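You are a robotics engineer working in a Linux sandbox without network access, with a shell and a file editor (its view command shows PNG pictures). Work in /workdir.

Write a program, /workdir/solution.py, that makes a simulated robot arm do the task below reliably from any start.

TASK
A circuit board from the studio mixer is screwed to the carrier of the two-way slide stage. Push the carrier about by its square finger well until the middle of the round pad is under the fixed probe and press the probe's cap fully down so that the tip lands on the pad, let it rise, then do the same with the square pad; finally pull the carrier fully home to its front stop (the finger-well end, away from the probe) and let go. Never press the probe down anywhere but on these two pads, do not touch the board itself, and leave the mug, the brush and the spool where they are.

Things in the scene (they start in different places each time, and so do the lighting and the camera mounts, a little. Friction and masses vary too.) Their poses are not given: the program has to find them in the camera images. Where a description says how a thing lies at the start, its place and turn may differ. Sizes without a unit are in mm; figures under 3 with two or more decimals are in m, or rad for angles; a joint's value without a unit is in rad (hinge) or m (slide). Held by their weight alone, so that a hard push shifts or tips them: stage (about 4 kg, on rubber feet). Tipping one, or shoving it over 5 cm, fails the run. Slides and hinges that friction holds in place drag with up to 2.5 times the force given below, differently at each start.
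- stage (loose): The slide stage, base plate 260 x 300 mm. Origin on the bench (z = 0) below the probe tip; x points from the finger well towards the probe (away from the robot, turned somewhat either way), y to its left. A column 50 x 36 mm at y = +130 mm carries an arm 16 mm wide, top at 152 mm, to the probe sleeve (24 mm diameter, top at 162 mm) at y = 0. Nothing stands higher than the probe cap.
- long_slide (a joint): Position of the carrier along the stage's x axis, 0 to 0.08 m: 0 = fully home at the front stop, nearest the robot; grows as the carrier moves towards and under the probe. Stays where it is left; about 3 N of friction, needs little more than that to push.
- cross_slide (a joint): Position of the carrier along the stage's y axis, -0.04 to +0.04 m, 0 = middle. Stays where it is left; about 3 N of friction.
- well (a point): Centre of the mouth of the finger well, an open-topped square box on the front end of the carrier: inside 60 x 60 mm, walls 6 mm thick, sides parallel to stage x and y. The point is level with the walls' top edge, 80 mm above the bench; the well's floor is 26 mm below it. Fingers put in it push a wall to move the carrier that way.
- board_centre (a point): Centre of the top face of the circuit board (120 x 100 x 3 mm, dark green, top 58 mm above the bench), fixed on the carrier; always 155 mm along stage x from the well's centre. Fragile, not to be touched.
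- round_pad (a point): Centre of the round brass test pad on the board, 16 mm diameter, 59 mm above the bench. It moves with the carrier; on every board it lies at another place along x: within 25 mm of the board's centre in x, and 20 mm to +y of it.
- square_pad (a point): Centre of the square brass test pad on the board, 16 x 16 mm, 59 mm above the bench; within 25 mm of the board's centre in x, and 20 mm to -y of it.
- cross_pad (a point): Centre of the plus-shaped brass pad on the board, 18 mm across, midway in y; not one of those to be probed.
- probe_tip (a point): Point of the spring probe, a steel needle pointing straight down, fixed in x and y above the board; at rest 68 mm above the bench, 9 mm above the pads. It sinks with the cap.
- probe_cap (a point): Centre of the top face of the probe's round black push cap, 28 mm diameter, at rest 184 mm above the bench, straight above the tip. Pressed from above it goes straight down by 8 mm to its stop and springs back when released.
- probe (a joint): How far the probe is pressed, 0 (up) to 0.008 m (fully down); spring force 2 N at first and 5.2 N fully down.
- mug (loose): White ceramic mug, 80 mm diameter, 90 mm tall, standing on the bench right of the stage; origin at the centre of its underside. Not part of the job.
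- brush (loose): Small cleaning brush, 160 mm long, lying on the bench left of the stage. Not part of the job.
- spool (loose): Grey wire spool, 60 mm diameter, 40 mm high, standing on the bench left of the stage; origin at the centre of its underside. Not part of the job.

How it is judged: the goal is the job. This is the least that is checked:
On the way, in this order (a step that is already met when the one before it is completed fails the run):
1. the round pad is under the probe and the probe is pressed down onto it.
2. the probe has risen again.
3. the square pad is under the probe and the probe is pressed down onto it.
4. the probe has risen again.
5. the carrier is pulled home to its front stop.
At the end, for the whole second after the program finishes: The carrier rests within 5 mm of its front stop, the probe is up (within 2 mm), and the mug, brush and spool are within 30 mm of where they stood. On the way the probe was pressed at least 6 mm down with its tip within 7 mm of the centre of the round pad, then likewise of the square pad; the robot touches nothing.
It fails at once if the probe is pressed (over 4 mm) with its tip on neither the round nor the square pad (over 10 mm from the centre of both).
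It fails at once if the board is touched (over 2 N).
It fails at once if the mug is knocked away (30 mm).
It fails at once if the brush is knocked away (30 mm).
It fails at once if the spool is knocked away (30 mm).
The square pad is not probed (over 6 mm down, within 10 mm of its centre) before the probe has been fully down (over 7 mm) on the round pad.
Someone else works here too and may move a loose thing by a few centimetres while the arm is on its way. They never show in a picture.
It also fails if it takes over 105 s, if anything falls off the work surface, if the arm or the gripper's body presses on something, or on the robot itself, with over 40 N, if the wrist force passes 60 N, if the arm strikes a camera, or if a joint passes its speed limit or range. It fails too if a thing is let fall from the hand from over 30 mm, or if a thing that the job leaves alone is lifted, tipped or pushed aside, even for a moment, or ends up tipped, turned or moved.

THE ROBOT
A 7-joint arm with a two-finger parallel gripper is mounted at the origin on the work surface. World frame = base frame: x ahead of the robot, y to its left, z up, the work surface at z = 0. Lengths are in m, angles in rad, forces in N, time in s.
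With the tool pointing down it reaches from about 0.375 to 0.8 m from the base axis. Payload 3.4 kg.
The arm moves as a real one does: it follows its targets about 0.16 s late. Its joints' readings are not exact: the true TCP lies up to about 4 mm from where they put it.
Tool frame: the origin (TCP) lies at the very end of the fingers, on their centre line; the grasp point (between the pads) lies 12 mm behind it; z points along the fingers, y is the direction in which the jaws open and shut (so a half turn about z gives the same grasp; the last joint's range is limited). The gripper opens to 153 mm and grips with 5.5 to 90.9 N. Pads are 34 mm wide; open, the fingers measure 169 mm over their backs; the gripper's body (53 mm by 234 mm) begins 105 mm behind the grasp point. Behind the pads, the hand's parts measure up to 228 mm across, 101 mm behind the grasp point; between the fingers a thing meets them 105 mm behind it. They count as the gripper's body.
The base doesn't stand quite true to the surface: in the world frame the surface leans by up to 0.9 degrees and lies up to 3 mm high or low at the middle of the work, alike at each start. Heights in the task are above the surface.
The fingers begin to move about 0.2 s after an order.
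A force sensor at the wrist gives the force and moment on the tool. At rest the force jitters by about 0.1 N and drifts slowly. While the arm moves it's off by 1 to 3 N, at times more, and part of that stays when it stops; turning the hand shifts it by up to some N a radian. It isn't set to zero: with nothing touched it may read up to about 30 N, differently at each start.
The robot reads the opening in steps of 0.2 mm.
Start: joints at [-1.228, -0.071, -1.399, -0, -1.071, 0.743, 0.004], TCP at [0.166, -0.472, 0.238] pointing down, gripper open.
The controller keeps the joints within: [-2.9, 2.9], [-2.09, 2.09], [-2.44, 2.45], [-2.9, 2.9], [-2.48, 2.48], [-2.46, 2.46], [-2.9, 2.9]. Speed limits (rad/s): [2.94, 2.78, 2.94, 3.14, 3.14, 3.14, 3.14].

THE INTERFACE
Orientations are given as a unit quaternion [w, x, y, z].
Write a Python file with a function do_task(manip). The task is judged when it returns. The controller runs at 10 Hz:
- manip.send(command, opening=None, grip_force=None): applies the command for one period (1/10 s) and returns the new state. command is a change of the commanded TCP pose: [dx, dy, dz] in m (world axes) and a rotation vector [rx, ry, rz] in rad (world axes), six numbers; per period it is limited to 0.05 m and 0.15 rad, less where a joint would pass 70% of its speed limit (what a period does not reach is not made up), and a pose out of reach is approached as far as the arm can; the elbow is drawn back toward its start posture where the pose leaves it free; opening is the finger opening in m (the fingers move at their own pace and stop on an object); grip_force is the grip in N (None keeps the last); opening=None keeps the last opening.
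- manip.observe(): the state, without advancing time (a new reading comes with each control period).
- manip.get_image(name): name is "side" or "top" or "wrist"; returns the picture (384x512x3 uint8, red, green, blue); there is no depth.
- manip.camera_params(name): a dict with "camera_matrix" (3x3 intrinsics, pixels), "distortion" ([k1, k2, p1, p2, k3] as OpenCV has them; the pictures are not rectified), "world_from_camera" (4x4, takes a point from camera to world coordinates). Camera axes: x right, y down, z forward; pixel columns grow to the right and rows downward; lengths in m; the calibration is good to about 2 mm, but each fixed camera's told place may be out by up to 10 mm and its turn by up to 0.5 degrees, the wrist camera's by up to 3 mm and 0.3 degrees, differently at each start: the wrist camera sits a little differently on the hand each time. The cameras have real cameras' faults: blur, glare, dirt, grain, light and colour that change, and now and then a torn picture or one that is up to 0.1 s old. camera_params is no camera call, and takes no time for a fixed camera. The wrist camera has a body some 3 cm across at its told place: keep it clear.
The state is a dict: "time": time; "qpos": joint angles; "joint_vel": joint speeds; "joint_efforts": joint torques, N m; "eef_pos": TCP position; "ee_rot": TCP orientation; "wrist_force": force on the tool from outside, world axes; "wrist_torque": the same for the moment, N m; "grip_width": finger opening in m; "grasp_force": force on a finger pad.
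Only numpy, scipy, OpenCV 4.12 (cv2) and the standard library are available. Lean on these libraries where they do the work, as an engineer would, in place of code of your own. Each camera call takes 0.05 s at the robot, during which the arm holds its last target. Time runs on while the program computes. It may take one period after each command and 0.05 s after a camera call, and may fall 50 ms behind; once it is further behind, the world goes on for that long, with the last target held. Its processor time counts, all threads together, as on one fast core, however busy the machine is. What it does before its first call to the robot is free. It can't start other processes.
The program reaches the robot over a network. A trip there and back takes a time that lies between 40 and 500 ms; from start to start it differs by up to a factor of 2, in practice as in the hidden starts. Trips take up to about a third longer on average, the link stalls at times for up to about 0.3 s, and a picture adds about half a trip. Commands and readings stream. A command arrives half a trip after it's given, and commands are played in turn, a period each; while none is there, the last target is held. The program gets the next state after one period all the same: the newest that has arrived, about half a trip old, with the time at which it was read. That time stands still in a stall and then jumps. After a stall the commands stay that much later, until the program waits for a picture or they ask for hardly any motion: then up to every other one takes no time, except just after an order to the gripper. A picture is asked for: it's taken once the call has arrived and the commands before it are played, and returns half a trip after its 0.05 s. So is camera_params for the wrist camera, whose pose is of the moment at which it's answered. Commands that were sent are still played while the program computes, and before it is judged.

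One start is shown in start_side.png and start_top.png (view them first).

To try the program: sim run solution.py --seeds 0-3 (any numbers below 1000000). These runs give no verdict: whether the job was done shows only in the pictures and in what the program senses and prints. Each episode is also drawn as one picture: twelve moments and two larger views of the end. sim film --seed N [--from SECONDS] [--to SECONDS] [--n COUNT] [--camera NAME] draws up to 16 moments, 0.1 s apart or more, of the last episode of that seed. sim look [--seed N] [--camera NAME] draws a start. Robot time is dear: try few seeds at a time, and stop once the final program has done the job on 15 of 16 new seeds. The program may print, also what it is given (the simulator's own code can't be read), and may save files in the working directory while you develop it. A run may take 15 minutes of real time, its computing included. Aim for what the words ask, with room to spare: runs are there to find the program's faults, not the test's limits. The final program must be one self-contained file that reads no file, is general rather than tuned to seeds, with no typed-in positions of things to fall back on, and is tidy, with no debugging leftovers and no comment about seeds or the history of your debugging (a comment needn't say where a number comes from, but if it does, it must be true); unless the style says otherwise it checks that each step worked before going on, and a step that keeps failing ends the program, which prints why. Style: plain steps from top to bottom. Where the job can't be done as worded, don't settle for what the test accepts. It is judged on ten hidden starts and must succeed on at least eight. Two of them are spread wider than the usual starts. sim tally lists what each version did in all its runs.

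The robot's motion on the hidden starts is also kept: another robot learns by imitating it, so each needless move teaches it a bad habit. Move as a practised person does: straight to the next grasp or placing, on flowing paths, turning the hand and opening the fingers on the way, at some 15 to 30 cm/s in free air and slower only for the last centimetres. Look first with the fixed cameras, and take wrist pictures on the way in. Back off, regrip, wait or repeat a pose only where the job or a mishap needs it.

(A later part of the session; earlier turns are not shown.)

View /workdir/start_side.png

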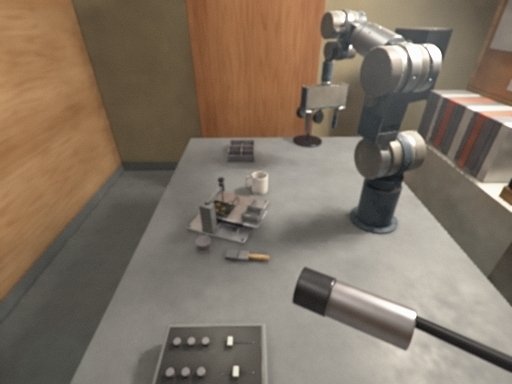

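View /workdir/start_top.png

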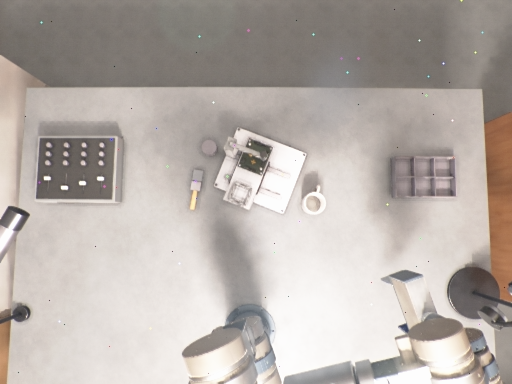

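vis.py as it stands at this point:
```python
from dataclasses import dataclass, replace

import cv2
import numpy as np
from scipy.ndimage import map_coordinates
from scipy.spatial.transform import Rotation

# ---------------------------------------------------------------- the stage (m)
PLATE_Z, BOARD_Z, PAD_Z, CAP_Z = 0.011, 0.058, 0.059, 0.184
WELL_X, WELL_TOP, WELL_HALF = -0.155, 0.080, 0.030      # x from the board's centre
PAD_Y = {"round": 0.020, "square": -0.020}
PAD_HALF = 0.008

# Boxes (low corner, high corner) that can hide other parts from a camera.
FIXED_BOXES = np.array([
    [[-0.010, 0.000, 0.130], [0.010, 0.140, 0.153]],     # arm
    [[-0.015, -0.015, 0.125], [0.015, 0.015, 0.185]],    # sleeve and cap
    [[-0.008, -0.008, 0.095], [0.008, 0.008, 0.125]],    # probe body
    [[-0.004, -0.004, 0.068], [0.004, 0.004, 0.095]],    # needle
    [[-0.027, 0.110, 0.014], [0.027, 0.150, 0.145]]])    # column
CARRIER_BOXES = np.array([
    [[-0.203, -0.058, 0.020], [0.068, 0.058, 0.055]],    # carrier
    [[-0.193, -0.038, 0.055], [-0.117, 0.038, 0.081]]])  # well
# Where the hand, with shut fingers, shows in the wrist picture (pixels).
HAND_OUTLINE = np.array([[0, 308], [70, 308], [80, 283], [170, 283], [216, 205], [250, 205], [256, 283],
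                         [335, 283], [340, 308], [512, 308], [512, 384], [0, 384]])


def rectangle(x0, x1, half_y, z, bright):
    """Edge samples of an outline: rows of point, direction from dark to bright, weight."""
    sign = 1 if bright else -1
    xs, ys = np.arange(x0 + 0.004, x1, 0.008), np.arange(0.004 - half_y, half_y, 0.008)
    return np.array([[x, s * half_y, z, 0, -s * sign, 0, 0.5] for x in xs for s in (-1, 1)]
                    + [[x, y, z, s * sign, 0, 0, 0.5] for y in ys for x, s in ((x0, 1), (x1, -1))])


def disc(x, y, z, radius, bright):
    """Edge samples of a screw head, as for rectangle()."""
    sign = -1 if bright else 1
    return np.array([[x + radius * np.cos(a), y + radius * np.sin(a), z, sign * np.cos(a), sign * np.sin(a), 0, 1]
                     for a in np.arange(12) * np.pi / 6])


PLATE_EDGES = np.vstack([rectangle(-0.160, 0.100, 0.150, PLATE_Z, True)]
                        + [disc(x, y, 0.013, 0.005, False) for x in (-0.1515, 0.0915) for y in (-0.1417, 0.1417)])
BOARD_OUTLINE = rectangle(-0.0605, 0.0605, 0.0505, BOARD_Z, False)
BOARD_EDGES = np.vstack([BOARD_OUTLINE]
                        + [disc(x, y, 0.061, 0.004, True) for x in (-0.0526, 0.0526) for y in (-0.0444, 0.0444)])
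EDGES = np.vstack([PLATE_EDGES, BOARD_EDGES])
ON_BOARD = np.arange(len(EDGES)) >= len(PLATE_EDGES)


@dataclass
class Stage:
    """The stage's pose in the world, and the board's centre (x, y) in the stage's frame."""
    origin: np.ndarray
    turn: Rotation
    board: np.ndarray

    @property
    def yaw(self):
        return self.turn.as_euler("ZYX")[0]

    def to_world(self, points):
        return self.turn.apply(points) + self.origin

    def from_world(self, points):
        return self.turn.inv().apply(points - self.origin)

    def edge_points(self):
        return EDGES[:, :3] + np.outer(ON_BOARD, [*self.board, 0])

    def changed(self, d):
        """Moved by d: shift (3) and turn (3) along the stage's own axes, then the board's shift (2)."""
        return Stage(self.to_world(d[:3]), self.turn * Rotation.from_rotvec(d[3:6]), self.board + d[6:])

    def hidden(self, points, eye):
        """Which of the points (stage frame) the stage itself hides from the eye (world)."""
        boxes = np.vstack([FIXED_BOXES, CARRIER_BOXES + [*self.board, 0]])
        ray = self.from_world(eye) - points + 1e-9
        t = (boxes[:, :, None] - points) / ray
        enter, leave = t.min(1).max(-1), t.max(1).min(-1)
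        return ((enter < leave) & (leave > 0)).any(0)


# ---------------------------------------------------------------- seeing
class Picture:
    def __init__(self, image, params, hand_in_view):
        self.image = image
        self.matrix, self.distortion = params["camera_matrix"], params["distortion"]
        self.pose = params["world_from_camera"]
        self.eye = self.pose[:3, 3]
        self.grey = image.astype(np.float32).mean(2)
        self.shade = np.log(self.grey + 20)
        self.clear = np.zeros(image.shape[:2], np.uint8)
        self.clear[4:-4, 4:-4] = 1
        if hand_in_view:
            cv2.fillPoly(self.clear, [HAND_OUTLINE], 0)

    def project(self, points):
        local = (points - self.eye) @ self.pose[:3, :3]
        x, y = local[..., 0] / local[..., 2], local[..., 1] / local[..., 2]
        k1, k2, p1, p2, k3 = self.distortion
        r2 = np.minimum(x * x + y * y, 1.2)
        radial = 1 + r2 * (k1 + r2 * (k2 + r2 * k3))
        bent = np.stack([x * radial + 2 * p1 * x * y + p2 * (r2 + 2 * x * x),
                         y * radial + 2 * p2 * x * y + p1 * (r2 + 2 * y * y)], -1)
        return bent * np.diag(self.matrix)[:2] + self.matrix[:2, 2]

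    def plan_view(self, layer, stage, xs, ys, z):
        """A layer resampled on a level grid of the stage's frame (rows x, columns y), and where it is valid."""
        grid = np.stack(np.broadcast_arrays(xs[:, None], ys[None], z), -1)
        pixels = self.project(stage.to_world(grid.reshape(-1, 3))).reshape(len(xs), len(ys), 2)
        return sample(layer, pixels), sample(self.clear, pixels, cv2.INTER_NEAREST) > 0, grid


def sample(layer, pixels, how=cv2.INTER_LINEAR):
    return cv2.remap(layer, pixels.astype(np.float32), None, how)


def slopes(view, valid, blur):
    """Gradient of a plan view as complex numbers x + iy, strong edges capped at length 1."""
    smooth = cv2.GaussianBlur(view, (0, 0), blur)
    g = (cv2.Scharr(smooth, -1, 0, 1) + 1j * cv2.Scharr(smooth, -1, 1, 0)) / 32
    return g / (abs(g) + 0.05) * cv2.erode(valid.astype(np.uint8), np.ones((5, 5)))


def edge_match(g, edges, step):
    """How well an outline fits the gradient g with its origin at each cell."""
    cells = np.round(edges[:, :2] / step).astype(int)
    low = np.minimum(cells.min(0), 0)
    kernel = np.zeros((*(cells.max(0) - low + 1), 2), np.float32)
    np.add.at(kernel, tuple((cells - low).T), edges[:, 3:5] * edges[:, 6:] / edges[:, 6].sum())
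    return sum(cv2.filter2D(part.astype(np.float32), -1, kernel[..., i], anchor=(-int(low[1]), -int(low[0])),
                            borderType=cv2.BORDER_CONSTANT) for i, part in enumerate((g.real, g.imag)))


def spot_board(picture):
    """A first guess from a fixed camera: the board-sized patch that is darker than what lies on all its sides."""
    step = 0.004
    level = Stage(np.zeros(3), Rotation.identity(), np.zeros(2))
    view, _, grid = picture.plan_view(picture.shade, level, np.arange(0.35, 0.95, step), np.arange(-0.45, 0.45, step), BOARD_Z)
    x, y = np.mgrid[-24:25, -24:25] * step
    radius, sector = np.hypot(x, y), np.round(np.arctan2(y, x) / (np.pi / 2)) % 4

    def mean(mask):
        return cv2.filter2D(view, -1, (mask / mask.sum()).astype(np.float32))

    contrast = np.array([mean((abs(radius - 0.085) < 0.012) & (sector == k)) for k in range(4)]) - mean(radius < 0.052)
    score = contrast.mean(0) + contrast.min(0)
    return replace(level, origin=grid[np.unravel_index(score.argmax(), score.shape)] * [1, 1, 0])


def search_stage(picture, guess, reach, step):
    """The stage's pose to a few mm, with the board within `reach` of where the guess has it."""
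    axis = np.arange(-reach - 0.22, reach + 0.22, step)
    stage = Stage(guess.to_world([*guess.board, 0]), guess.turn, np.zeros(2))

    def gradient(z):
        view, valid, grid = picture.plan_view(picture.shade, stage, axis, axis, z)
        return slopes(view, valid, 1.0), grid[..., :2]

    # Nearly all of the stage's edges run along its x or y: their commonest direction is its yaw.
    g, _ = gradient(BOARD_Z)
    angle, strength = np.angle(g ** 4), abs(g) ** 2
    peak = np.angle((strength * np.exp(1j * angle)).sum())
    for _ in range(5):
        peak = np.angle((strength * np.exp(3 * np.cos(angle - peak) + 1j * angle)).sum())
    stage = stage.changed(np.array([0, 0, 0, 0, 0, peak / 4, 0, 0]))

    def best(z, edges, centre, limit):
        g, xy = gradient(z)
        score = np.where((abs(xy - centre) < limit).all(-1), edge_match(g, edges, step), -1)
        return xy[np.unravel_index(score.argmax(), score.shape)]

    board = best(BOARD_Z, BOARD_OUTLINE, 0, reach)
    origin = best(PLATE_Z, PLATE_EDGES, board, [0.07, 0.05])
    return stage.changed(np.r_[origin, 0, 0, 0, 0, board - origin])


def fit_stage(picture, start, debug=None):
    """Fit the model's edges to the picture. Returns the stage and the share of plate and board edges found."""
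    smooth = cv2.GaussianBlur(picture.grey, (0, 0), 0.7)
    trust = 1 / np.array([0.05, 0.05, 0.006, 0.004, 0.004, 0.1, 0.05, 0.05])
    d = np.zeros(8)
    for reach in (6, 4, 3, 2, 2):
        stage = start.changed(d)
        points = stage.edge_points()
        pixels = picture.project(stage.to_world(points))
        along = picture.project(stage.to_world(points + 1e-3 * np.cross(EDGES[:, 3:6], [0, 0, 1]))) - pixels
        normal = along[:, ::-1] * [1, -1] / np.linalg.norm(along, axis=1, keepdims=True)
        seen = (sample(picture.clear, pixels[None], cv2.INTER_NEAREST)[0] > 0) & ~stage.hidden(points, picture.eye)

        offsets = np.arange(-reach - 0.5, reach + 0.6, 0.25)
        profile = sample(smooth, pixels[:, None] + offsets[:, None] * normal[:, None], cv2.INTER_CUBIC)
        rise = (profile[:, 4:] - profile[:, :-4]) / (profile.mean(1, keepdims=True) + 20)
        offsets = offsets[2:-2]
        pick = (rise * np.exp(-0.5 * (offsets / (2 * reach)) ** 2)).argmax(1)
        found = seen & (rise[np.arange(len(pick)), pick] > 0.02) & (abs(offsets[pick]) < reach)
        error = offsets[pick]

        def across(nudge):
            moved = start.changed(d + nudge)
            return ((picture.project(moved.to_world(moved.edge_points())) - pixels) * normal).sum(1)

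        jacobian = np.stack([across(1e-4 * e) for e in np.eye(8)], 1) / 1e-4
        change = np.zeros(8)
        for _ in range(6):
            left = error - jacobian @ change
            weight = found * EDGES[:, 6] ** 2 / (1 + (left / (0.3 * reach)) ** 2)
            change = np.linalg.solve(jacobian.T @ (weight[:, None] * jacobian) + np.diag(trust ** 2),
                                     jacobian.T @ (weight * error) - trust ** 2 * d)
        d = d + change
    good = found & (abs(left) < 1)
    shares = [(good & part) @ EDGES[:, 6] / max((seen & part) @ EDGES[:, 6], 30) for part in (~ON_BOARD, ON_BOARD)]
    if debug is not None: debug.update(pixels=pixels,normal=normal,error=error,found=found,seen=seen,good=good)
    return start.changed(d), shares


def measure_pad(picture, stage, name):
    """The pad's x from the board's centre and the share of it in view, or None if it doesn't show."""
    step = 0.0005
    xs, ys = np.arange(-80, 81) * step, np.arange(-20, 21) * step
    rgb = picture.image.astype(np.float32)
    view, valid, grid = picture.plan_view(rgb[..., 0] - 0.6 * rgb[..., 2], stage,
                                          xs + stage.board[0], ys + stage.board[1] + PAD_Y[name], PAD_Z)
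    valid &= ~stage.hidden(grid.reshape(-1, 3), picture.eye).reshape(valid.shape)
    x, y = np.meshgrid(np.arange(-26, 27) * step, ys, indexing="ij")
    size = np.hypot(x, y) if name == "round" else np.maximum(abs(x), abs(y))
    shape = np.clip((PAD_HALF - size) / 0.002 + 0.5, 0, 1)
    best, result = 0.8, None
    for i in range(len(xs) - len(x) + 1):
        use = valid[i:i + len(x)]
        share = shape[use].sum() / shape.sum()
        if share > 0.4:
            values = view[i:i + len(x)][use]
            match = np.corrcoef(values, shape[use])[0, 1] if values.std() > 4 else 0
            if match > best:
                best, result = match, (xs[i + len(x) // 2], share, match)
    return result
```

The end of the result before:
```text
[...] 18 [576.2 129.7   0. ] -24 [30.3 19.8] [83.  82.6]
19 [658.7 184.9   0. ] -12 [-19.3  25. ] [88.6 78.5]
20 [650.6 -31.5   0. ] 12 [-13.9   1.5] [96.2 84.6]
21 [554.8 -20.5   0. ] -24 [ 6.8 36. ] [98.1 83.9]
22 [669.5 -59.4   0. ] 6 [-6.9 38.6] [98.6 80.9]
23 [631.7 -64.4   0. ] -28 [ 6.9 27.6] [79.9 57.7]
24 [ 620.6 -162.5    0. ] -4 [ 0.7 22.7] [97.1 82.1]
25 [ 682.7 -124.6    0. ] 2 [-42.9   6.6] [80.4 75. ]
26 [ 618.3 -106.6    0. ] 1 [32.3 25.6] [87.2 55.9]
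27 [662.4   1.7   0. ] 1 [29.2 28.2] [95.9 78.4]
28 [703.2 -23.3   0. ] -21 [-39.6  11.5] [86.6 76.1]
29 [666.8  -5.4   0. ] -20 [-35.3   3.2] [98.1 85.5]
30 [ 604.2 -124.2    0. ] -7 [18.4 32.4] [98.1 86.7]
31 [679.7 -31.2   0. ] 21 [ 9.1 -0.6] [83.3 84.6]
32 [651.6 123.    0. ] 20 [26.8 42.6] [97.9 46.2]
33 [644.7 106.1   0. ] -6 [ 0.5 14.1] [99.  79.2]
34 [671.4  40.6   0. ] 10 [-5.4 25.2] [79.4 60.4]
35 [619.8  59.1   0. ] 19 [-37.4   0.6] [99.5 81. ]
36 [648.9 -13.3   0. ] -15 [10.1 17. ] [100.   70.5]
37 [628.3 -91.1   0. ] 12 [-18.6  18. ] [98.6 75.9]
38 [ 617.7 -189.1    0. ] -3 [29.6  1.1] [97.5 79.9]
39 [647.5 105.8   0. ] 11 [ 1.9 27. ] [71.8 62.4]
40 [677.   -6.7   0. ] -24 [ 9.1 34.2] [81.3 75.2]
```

```bash
cd /workdir; python3 - <<'E'
s=open('vis.py').read()
s=s.replace('''def measure_pad(''','''def locate_stage(picture, guess, step):
    """Search near the guess, then fit; a poor fit is tried again with the board started a little aside."""
    rough = search_stage(picture, guess, 0.07, step)
    best = None, -1
    for dx, dy in (0, 0), (1, 1), (-1, 1), (1, -1), (-1, -1), (0, 2), (0, -2), (2, 0), (-2, 0):
        stage, shares = fit_stage(picture, replace(rough, board=rough.board + 0.005 * np.array([dx, dy])))
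        if min(shares) > best[1]:
            best = stage, min(shares)
        if best[1] > 0.8:
            break
    return best


def measure_pad(''')
s=s.replace("from scipy.ndimage import map_coordinates\n","from scipy.signal.windows import tukey\n")
open('vis.py','w').write(s)
E
cat > ctl.py <<'E'


# ---------------------------------------------------------------- moving
PERIOD = 0.1
FAST, NEAR, PUSH = 0.28, 0.10, 0.06      # m/s: in free air, into and out of the well, pushing the carrier
RAMP = 0.5                               # s to get up to speed
HAND_DOWN = Rotation.from_euler("y", np.pi)   # at yaw 0: jaws along y, camera on the +x side


class Failure(Exception):
    pass


class Arm:
    """Streams smooth moves, and keeps track of the pose it has commanded."""

    def __init__(self, manip):
        self.manip = manip
        self.state = manip.observe()
        self.position, self.turn = self.state["eef_pos"].copy(), self.reported_turn()
        self.wrist = manip.camera_params("wrist")
        self.camera_on_hand = np.linalg.inv(self.reported_pose()) @ self.wrist["world_from_camera"]
        self.forces = []

    def reported_turn(self):
        return Rotation.from_quat(self.state["ee_rot"], scalar_first=True)

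    def reported_pose(self):
        pose = np.eye(4)
        pose[:3, :3], pose[:3, 3] = self.reported_turn().as_matrix(), self.state["eef_pos"]
        return pose

    def step(self, shift=(0, 0, 0), twist=(0, 0, 0)):
        self.state = self.manip.send(np.r_[shift, twist], opening=0.0, grip_force=20)
        self.position = self.position + shift
        self.turn = Rotation.from_rotvec(twist) * self.turn
        self.forces.append(self.state["wrist_force"])

    def move(self, legs, yaw=None):
        """Flow through legs of (target, speed, s of overlap with the leg before), turning to yaw on the way."""
        shifts, at, end = np.zeros((200, 3)), self.position, 0
        for target, speed, overlap in legs:
            cruise = np.linalg.norm(target - at) / speed
            ramp = min(RAMP, np.sqrt(cruise * RAMP))
            n = max(round((max(cruise, ramp) + ramp) / PERIOD) - 1, 2)
            pace = tukey(n + 2, min(2 * ramp / ((n + 1) * PERIOD), 1))[1:-1]
            begin = max(end - round(overlap / PERIOD), 0)
            shifts[begin:begin + n] += np.outer(pace / pace.sum(), target - at)
            at, end = target, begin + n
        shifts = shifts[:np.flatnonzero(shifts.any(1)).max(initial=0) + 1]
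        goal = self.turn if yaw is None else Rotation.from_euler("z", yaw) * HAND_DOWN
        pace = tukey(len(shifts) + 2, 0.7)[1:-1]
        twists = np.outer(pace / pace.sum(), (goal * self.turn.inv()).as_rotvec())
        for shift, twist in zip(shifts, twists):
            self.step(shift, twist)

    def settle(self):
        for _ in range(2):
            self.step()

    def picture(self):
        image = self.manip.get_image("wrist")
        self.state = self.manip.observe()
        return Picture(image, {**self.wrist, "world_from_camera": self.reported_pose() @ self.camera_on_hand}, True)


# ---------------------------------------------------------------- the job
SURVEY_Z, HOVER_Z, FINGER_Z = 0.240, 0.100, 0.064   # fingertips: to survey, over the well, in the well
PLAY = np.array([0.013, 0.020])          # travel of the shut fingers from the well's middle to a wall
HOME_X = -0.045                          # the board's centre with the carrier at its front stop


class Job:
    def __init__(self, manip):
        self.manip, self.arm = manip, Arm(manip)
        self.stage = None
        self.eye = None
        self.pads = {}
        self.finger_error = np.zeros(2)

    def look(self):
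        self.arm.settle()
        for _ in range(5):
            picture = self.arm.picture()
            stage, quality = locate_stage(picture, self.stage, 0.0025)
            if quality > 0.65:
                break
        else:
            raise Failure("the wrist camera can't make out the stage")
        self.stage, self.eye = stage, picture.eye
        for name in PAD_Y:
            if name not in self.pads or self.pads[name][1] < 0.95:
                pad = measure_pad(picture, stage, name)
                if pad and pad[1] > self.pads.get(name, (0, 0.55))[1]:
                    self.pads[name] = pad

    def at_well(self, offset, z, board=None):
        board = self.stage.board if board is None else board
        return self.stage.to_world([*(board + [WELL_X, 0] + offset), z])
E
cat > exp3.py <<'E'
def do_task(manip):
    import pickle
    np.set_printoptions(precision=1,suppress=True,linewidth=200)
    J=Job(manip); A=J.arm; pics=[]
    op=A.picture
    def pic():
        p=op(); pics.append(p); return p
    A.picture=pic
    top=Picture(manip.get_image('top'),manip.camera_params('top'),False)
    J.stage,q=locate_stage(top,spot_board(top),.004)
    def L(tag):
        J.look(); s=J.stage
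        print(tag,round(A.state['time'],1),s.origin*1e3,round(np.degrees(s.yaw),1),'board',s.board*1e3,'slack',(s.from_world(A.position)-[*(s.board+[WELL_X,0]),0])*1e3,'cmd-eef',(A.position-A.state['eef_pos'])*1e3,'F',s.turn.inv().apply(A.state['wrist_force']))
    A.move([(J.at_well([.08,0],SURVEY_Z),FAST,0)],J.stage.yaw); L('survey'); print(J.pads)
    A.move([(J.at_well([0,0],HOVER_Z),FAST,0)],J.stage.yaw); L('hover')
    A.move([(J.at_well([0,0],FINGER_Z),NEAR,0)],J.stage.yaw); L('in')
    for o in ([0,-.035],[0,.035],[.025,0],[-.02,0]):
        A.move([(J.at_well(o,FINGER_Z),PUSH,0)]); L(str(o))
    A.move([(J.at_well([-.013,0],FINGER_Z,np.array([-.036,J.stage.board[1]])),PUSH,0)]); L('pull')
    f0=J.stage.turn.inv().apply(A.state['wrist_force'])[0]
    for k in range(12):
        A.move([(A.position+J.stage.turn.apply([-.002,0,0]),PUSH,0)]); L('home')
        if J.stage.turn.inv().apply(A.state['wrist_force'])[0]-f0>10: break
    goal=-np.array([J.pads['round'][0],.02])
    for k in range(2):
        side=np.sign(goal-J.stage.board) if k==0 else side
        A.move([(J.at_well(side*PLAY,FINGER_Z,goal) if k==0 else A.position+J.stage.turn.apply([*(goal-J.stage.board),0]),PUSH,0)]); L(f'goal {goal*1e3}')
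    S=J.stage.to_world
    A.move([(J.at_well([0,0],FINGER_Z+.005),NEAR,0),(J.at_well([0,0],.21),FAST,.2),(S([0,0,.205]),FAST,.5)]); L('cap')
    f0=A.state['wrist_force'].copy(); S=J.stage.to_world
    A.move([(S([0,0,.190]),NEAR,0)])
    for k in range(60):
        A.step([0,0,-.0004]); print(round(A.state['time'],1),J.stage.from_world(A.position)[2].round(4),J.stage.from_world(A.state['eef_pos'])*1e3,A.state['wrist_force']-f0)
        if A.state['wrist_force'][2]-f0[2]>12: break
    for k in range(5):
        A.step(); print(J.stage.from_world(A.state['eef_pos'])*1e3,A.state['wrist_force']-f0)
    A.move([(S([0,0,.205]),NEAR,0)]); L('up')
    cv2.imwrite('m.png',np.vstack([np.hstack([pics[i].image for i in r]) for r in ((1,2,3),(4,5,-5),(-3,-2,-1))])[...,::-1])
E
cat vis.py ctl.py exp3.py > p3.py; sim run p3.py --seeds 1
```

View /workdir/m.png

```text
seed 1: stopped at 12.22 s: the program stopped with an error, or used up its computing time (12.22 s, 0.78 s of it while the program computed)
  peaks (forces smoothed over 0.04 s; joint_speed as a share of its limit): {'wrist_N': 7.58, 'joint_speed': 0.28}
  printed:
    Traceback (most recent call last):
      File "/workdir/p3.py", line 370, in do_task
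        A.move([(J.at_well(o,FINGER_Z),PUSH,0)]); L(str(o))
                                                  ~^^^^^^^^
      File "/workdir/p3.py", line 364, in L
        J.look(); s=J.stage
        ~~~~~~^^
      File "/workdir/p3.py", line 342, in look
        raise Failure("the wrist camera can't make out the stage")
    program.Failure: the wrist camera can't make out the stage
    survey 3.8 [684.8  31.7  -3.4] -0.0 board [-20.1  16.4] slack [ 71.5  11.4 232.4] cmd-eef [ 0.9  0.7 -0.9] F [ 3.6 -6.2 -5.8]
    {'square': (np.float64(-0.005), np.float64(1.0), np.float64(0.959236603668105))}
    hover 5.4 [687.1  32.1  -0.9] 0.1 board [-21.1  16.2] slack [-1.4  0.3 97.4] cmd-eef [-1.3  0.2 -1.8] F [ 3.5 -6.4 -5.6]
    in 6.7 [685.3  31.9  -1.2] 0.1 board [-20.5  16.5] slack [ 1.3 -0.1 64.3] cmd-eef [-0.5  0.4 -1.1] F [ 3.6 -6.4 -5.1]
    [0, -0.035] 8.3 [684.5  32.2  -1.5] 0.1 board [-20.2   6.2] slack [  0.4 -24.8  64.3] cmd-eef [-0.7 -1.  -0.8] F [ 5.   0.8 -4.7]
seed 1 drawn, picture: /workdir/pics/film_9_1.png
1 run
```

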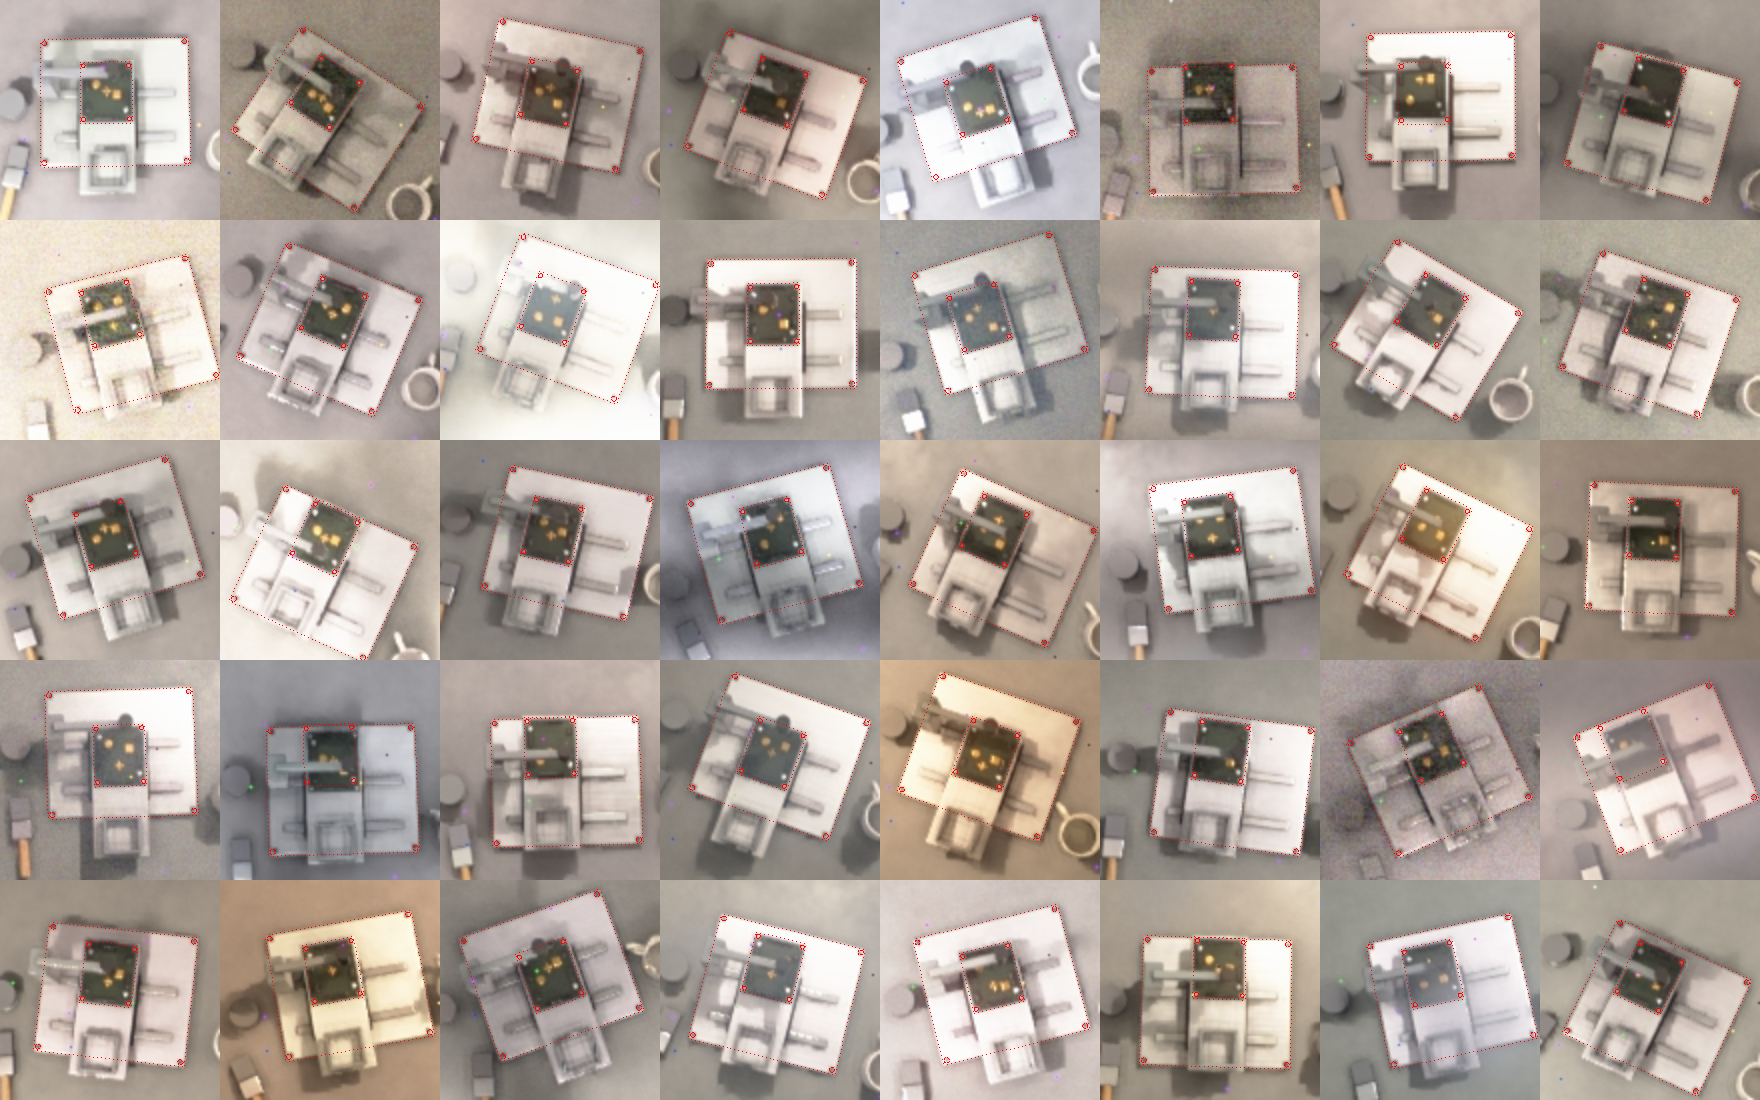

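```bash
cd /workdir; cat > dump.py <<'E'

_task=do_task
def do_task(manip):
    import pickle
    log=[]; ol=globals()['locate_stage']
    def ls(pic,guess,*a,**k):
        r=ol(pic,guess,*a,**k)
        log.append(dict(image=pic.image,params=dict(camera_matrix=pic.matrix,distortion=pic.distortion,world_from_camera=pic.pose),guess=(guess.origin,guess.turn,guess.board),res=(r[0].origin,r[0].turn,r[0].board),q=r[1],t=manip.observe()['time'])); return r
    globals()['locate_stage']=ls
    try: _task(manip)
    finally:
        o=log[0]['res'][0]; fn=f'd/r_{o[0]*1e3:.0f}_{o[1]*1e3:.0f}.pkl'; pickle.dump(log,open(fn,'wb')); print(fn,[round(float(l['q']),2) for l in log])
E
cat > show.py <<'E'
import pickle,sys
from vis import *
log=pickle.load(open(sys.argv[1],'rb')); ids=[int(a) for a in sys.argv[2:]]; out=[]
for i in ids:
    l=log[i]; pic=Picture(l['image'],l['params'],i!=0); dbg={}; st,sh=fit_stage(pic,Stage(*l['res']),dbg); print(i,sh,st.board,st.origin)
    im=cv2.resize((255*(pic.image[:320,:,::-1]/255)**.7).astype(np.uint8),None,fx=2,fy=2)
    for p,s,g in zip(dbg['pixels'],dbg['seen'],dbg['good']):
        if s: cv2.circle(im,tuple((p*2+.5).round().astype(int).tolist()),1,(0,255,0) if g else (0,0,255),-1)
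    out.append(im)
if len(out)%2: out.append(out[0]*0)
cv2.imwrite('m.png',np.vstack([np.hstack(out[i:i+2]) for i in range(0,len(out),2)]))
E
cat vis.py ctl.py exp3.py dump.py > p3.py; sim run p3.py --seeds 1 | tail -4; python3 show.py d/r_*.pkl 3 4 5 -1
```

View /workdir/m.png

```text
    [0, -0.035] 8.2 [684.4  32.1  -1.5] 0.1 board [-20.    6.1] slack [  0.5 -24.9  64.3] cmd-eef [-0.7 -1.  -0.8] F [ 4.6  0.5 -4.5]
    d/r_677_43.pkl [0.83, 1.0, 0.87, 0.89, 0.85, 0.33, 0.43, 0.34, 0.36, 0.36]
seed 1 drawn, picture: /workdir/pics/film_10_1.png
1 run
3 [np.float64(0.900990099009901), np.float64(1.0)] [-0.02021988  0.01649921] [ 0.68512427  0.0319077  -0.00130854]
4 [np.float64(0.8469387755102041), np.float64(0.9859154929577465)] [-0.02011769  0.00616481] [ 0.68452159  0.0321407  -0.00143159]
5 [np.float64(0.32967032967032966), np.float64(0.3888888888888889)] [-0.03741935  0.01189482] [0.69734339 0.02035609 0.00225749]
-1 [np.float64(0.32967032967032966), np.float64(0.5714285714285714)] [-0.0315313   0.02519893] [0.69725562 0.01988808 0.00161846]
```

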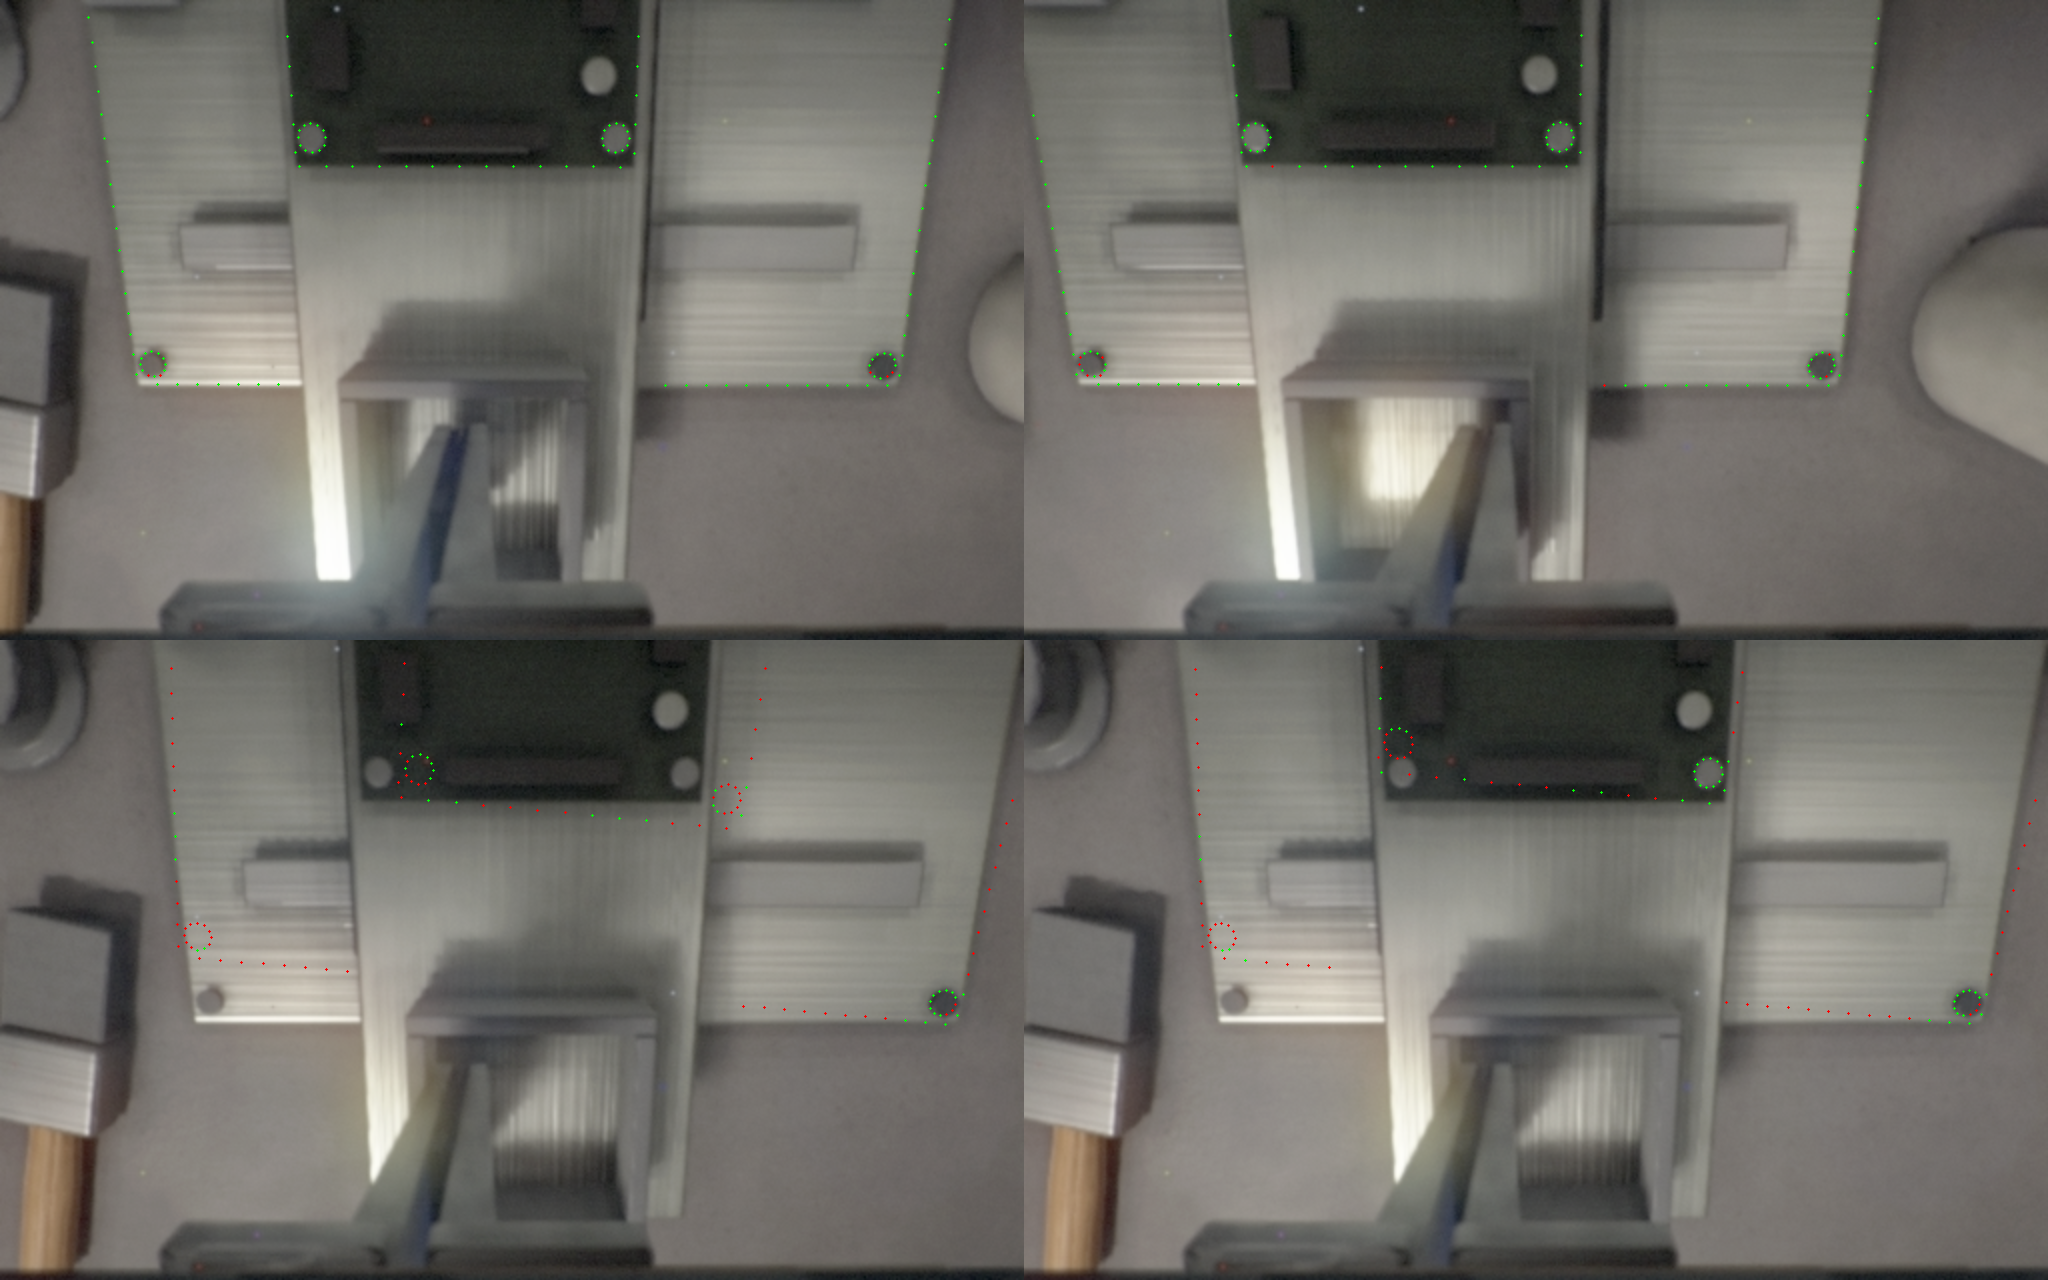

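```bash
cd /workdir; python3 - <<'E'
s=open('vis.py').read()
s=s.replace("None, how)","None, how, borderMode=cv2.BORDER_REPLICATE)")
s=s.replace("    for _ in range(5):\n        peak = np.angle((strength * np.exp(3 * np.cos(angle - peak) + 1j * angle)).sum())","    for focus in 3, 3, 8, 8, 20, 20:\n        peak = np.angle((strength * np.exp(focus * (np.cos(angle - peak) - 1) + 1j * angle)).sum())")
s=s.replace("    angle, strength = np.angle(g ** 4), abs(g) ** 2\n","    g = g[abs(g) > 0.15]\n    angle, strength = np.angle(g ** 4), abs(g) ** 2\n")
s=s.replace("abs(left) < 1)","abs(left) < 1.2)")
a=s.index("def locate_stage"); b=s.index("def measure_pad")
s=s[:a]+'''def locate_stage(picture, guess, step):
    """The best fit of the stage and its quality (0 to 1): from the guess itself, else after a search near it."""
    def starts():
        yield guess
        rough = search_stage(picture, guess, 0.07, step)
        for aside in (0, 0), (1, 1), (-1, 1), (1, -1), (-1, -1), (0, 2), (0, -2), (2, 0), (-2, 0):
            yield replace(rough, board=rough.board + 0.005 * np.array(aside))

    best = guess, 0
    for start in starts():
        stage, shares = fit_stage(picture, replace(start, turn=Rotation.from_euler("z", start.yaw)))
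        if min(shares) > best[1]:
            best = stage, min(shares)
        if best[1] > 0.85:
            break
    return best


'''+s[b:]
open('vis.py','w').write(s)
s=open('exp3.py').read()
s=s.replace("    for o in ([0,-.035],[0,.035],[.025,0],[-.02,0]):","    for o in ([0,-.035],[0,.035],[.025,0],[-.025,0]):").replace("J.at_well([.08,0],SURVEY_Z)","J.at_well([.02,0],SURVEY_Z)")
open('exp3.py','w').write(s)
E
cat > rep.py <<'E'
import pickle,sys,glob
from vis import *
np.set_printoptions(precision=1,suppress=True,linewidth=200)
for f in sys.argv[1:]:
  for i,l in enumerate(pickle.load(open(f,'rb'))):
    pic=Picture(l['image'],l['params'],i!=0); g=Stage(*l['guess']); r=search_stage(pic,g,.07,.0025 if i else .004); s,q=locate_stage(pic,g,.0025 if i else .004)
    print(i,round(np.degrees(r.yaw-s.yaw),1),(r.origin-s.origin)*1e3,(r.board-s.board)*1e3,s.board*1e3,round(q,2))
E
python3 rep.py d/r_*.pkl; cat vis.py ctl.py exp3.py dump.py > p3.py; sim run p3.py --seeds 1
```

```text
0 0.3 [-0.8  0.9 11.1] [  0.7 -12. ] [-20.7  16. ] 0.86
1 -0.6 [-1.3 -0.5 -7.5] [2.6 1.2] [-20.1  16.3] 1.0
2 -1.5 [-0.3 -4.5 -2.6] [-1.5  3.9] [-21.   16.1] 0.92
3 -1.4 [ 0.2 -4.2  0.2] [-2.3  1.1] [-20.2  16.4] 0.93
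4 -0.9 [ 0.2 -1.7  0. ] [-0.   1.5] [-20.   6.] 0.91
5 -4.0 [ 10.8 -10.7   0. ] [-17.1  17.9] [-20.4   7.1] 0.48
6 -0.3 [ 2.3 -1.3 -0.6] [-4.1  0.7] [-33.4  24.3] 0.46
7 -4.1 [ 10.8 -10.8  -0.1] [-17.4  17.6] [-20.1   7.4] 0.45
8 -4.2 [ 10.8 -10.9   0. ] [-17.4  16.3] [-20.1   8.7] 0.45
9 -4.1 [ 10.9 -10.9  -0.1] [-17.4  17.8] [-20.1   7.2] 0.51
seed 1: stopped at 11.97 s: the program stopped with an error, or used up its computing time (11.97 s, 0.7 s of it while the program computed)
  peaks (forces smoothed over 0.04 s; joint_speed as a share of its limit): {'wrist_N': 7.55, 'joint_speed': 0.24}
  printed:
    Traceback (most recent call last):
      File "/workdir/p3.py", line 406, in do_task
        try: _task(manip)
             ~~~~~^^^^^^^
      File "/workdir/p3.py", line 376, in do_task
        A.move([(J.at_well(o,FINGER_Z),PUSH,0)]); L(str(o))
                                                  ~^^^^^^^^
      File "/workdir/p3.py", line 370, in L
        J.look(); s=J.stage
        ~~~~~~^^
      File "/workdir/p3.py", line 348, in look
        raise Failure("the wrist camera can't make out the stage")
    program.Failure: the wrist camera can't make out the stage
    survey 3.7 [685.5  31.9  -3.5] 0.0 board [-20.1  16.1] slack [ 10.8  12.1 232.3] cmd-eef [ 0.8  1.1 -0.8] F [ 3.6 -6.5 -5.6]
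    {'round': (np.float64(0.0165), np.float64(1.0), np.float64(0.968024976755316)), 'square': (np.float64(-0.0045000000000000005), np.float64(1.0), np.float64(0.9659725280408474))}
    hover 5.2 [685.8  32.1  -1.6] 0.1 board [-20.5  16.2] slack [ 0.1  0.  98.2] cmd-eef [-1.2  0.2 -2. ] F [ 3.6 -6.2 -4.8]
    in 6.5 [685.5  31.8  -1.2] 0.0 board [-20.6  16.4] slack [ 0.4 -0.2 63.6] cmd-eef [-0.2  0.4 -0.8] F [ 3.2 -6.4 -5.4]
    [0, -0.035] 8.0 [684.6  32.2  -1.2] 0.1 board [-20.2   6.1] slack [  0.5 -24.8  64. ] cmd-eef [-0.5 -1.  -0.7] F [ 4.6  0.5 -5.9]
    d/r_677_43.pkl [0.86, 1.0, 0.96, 0.96, 0.88, 0.44, 0.61, 0.51, 0.49, 0.59]
seed 1 drawn, picture: /workdir/pics/film_11_1.png
1 run
```

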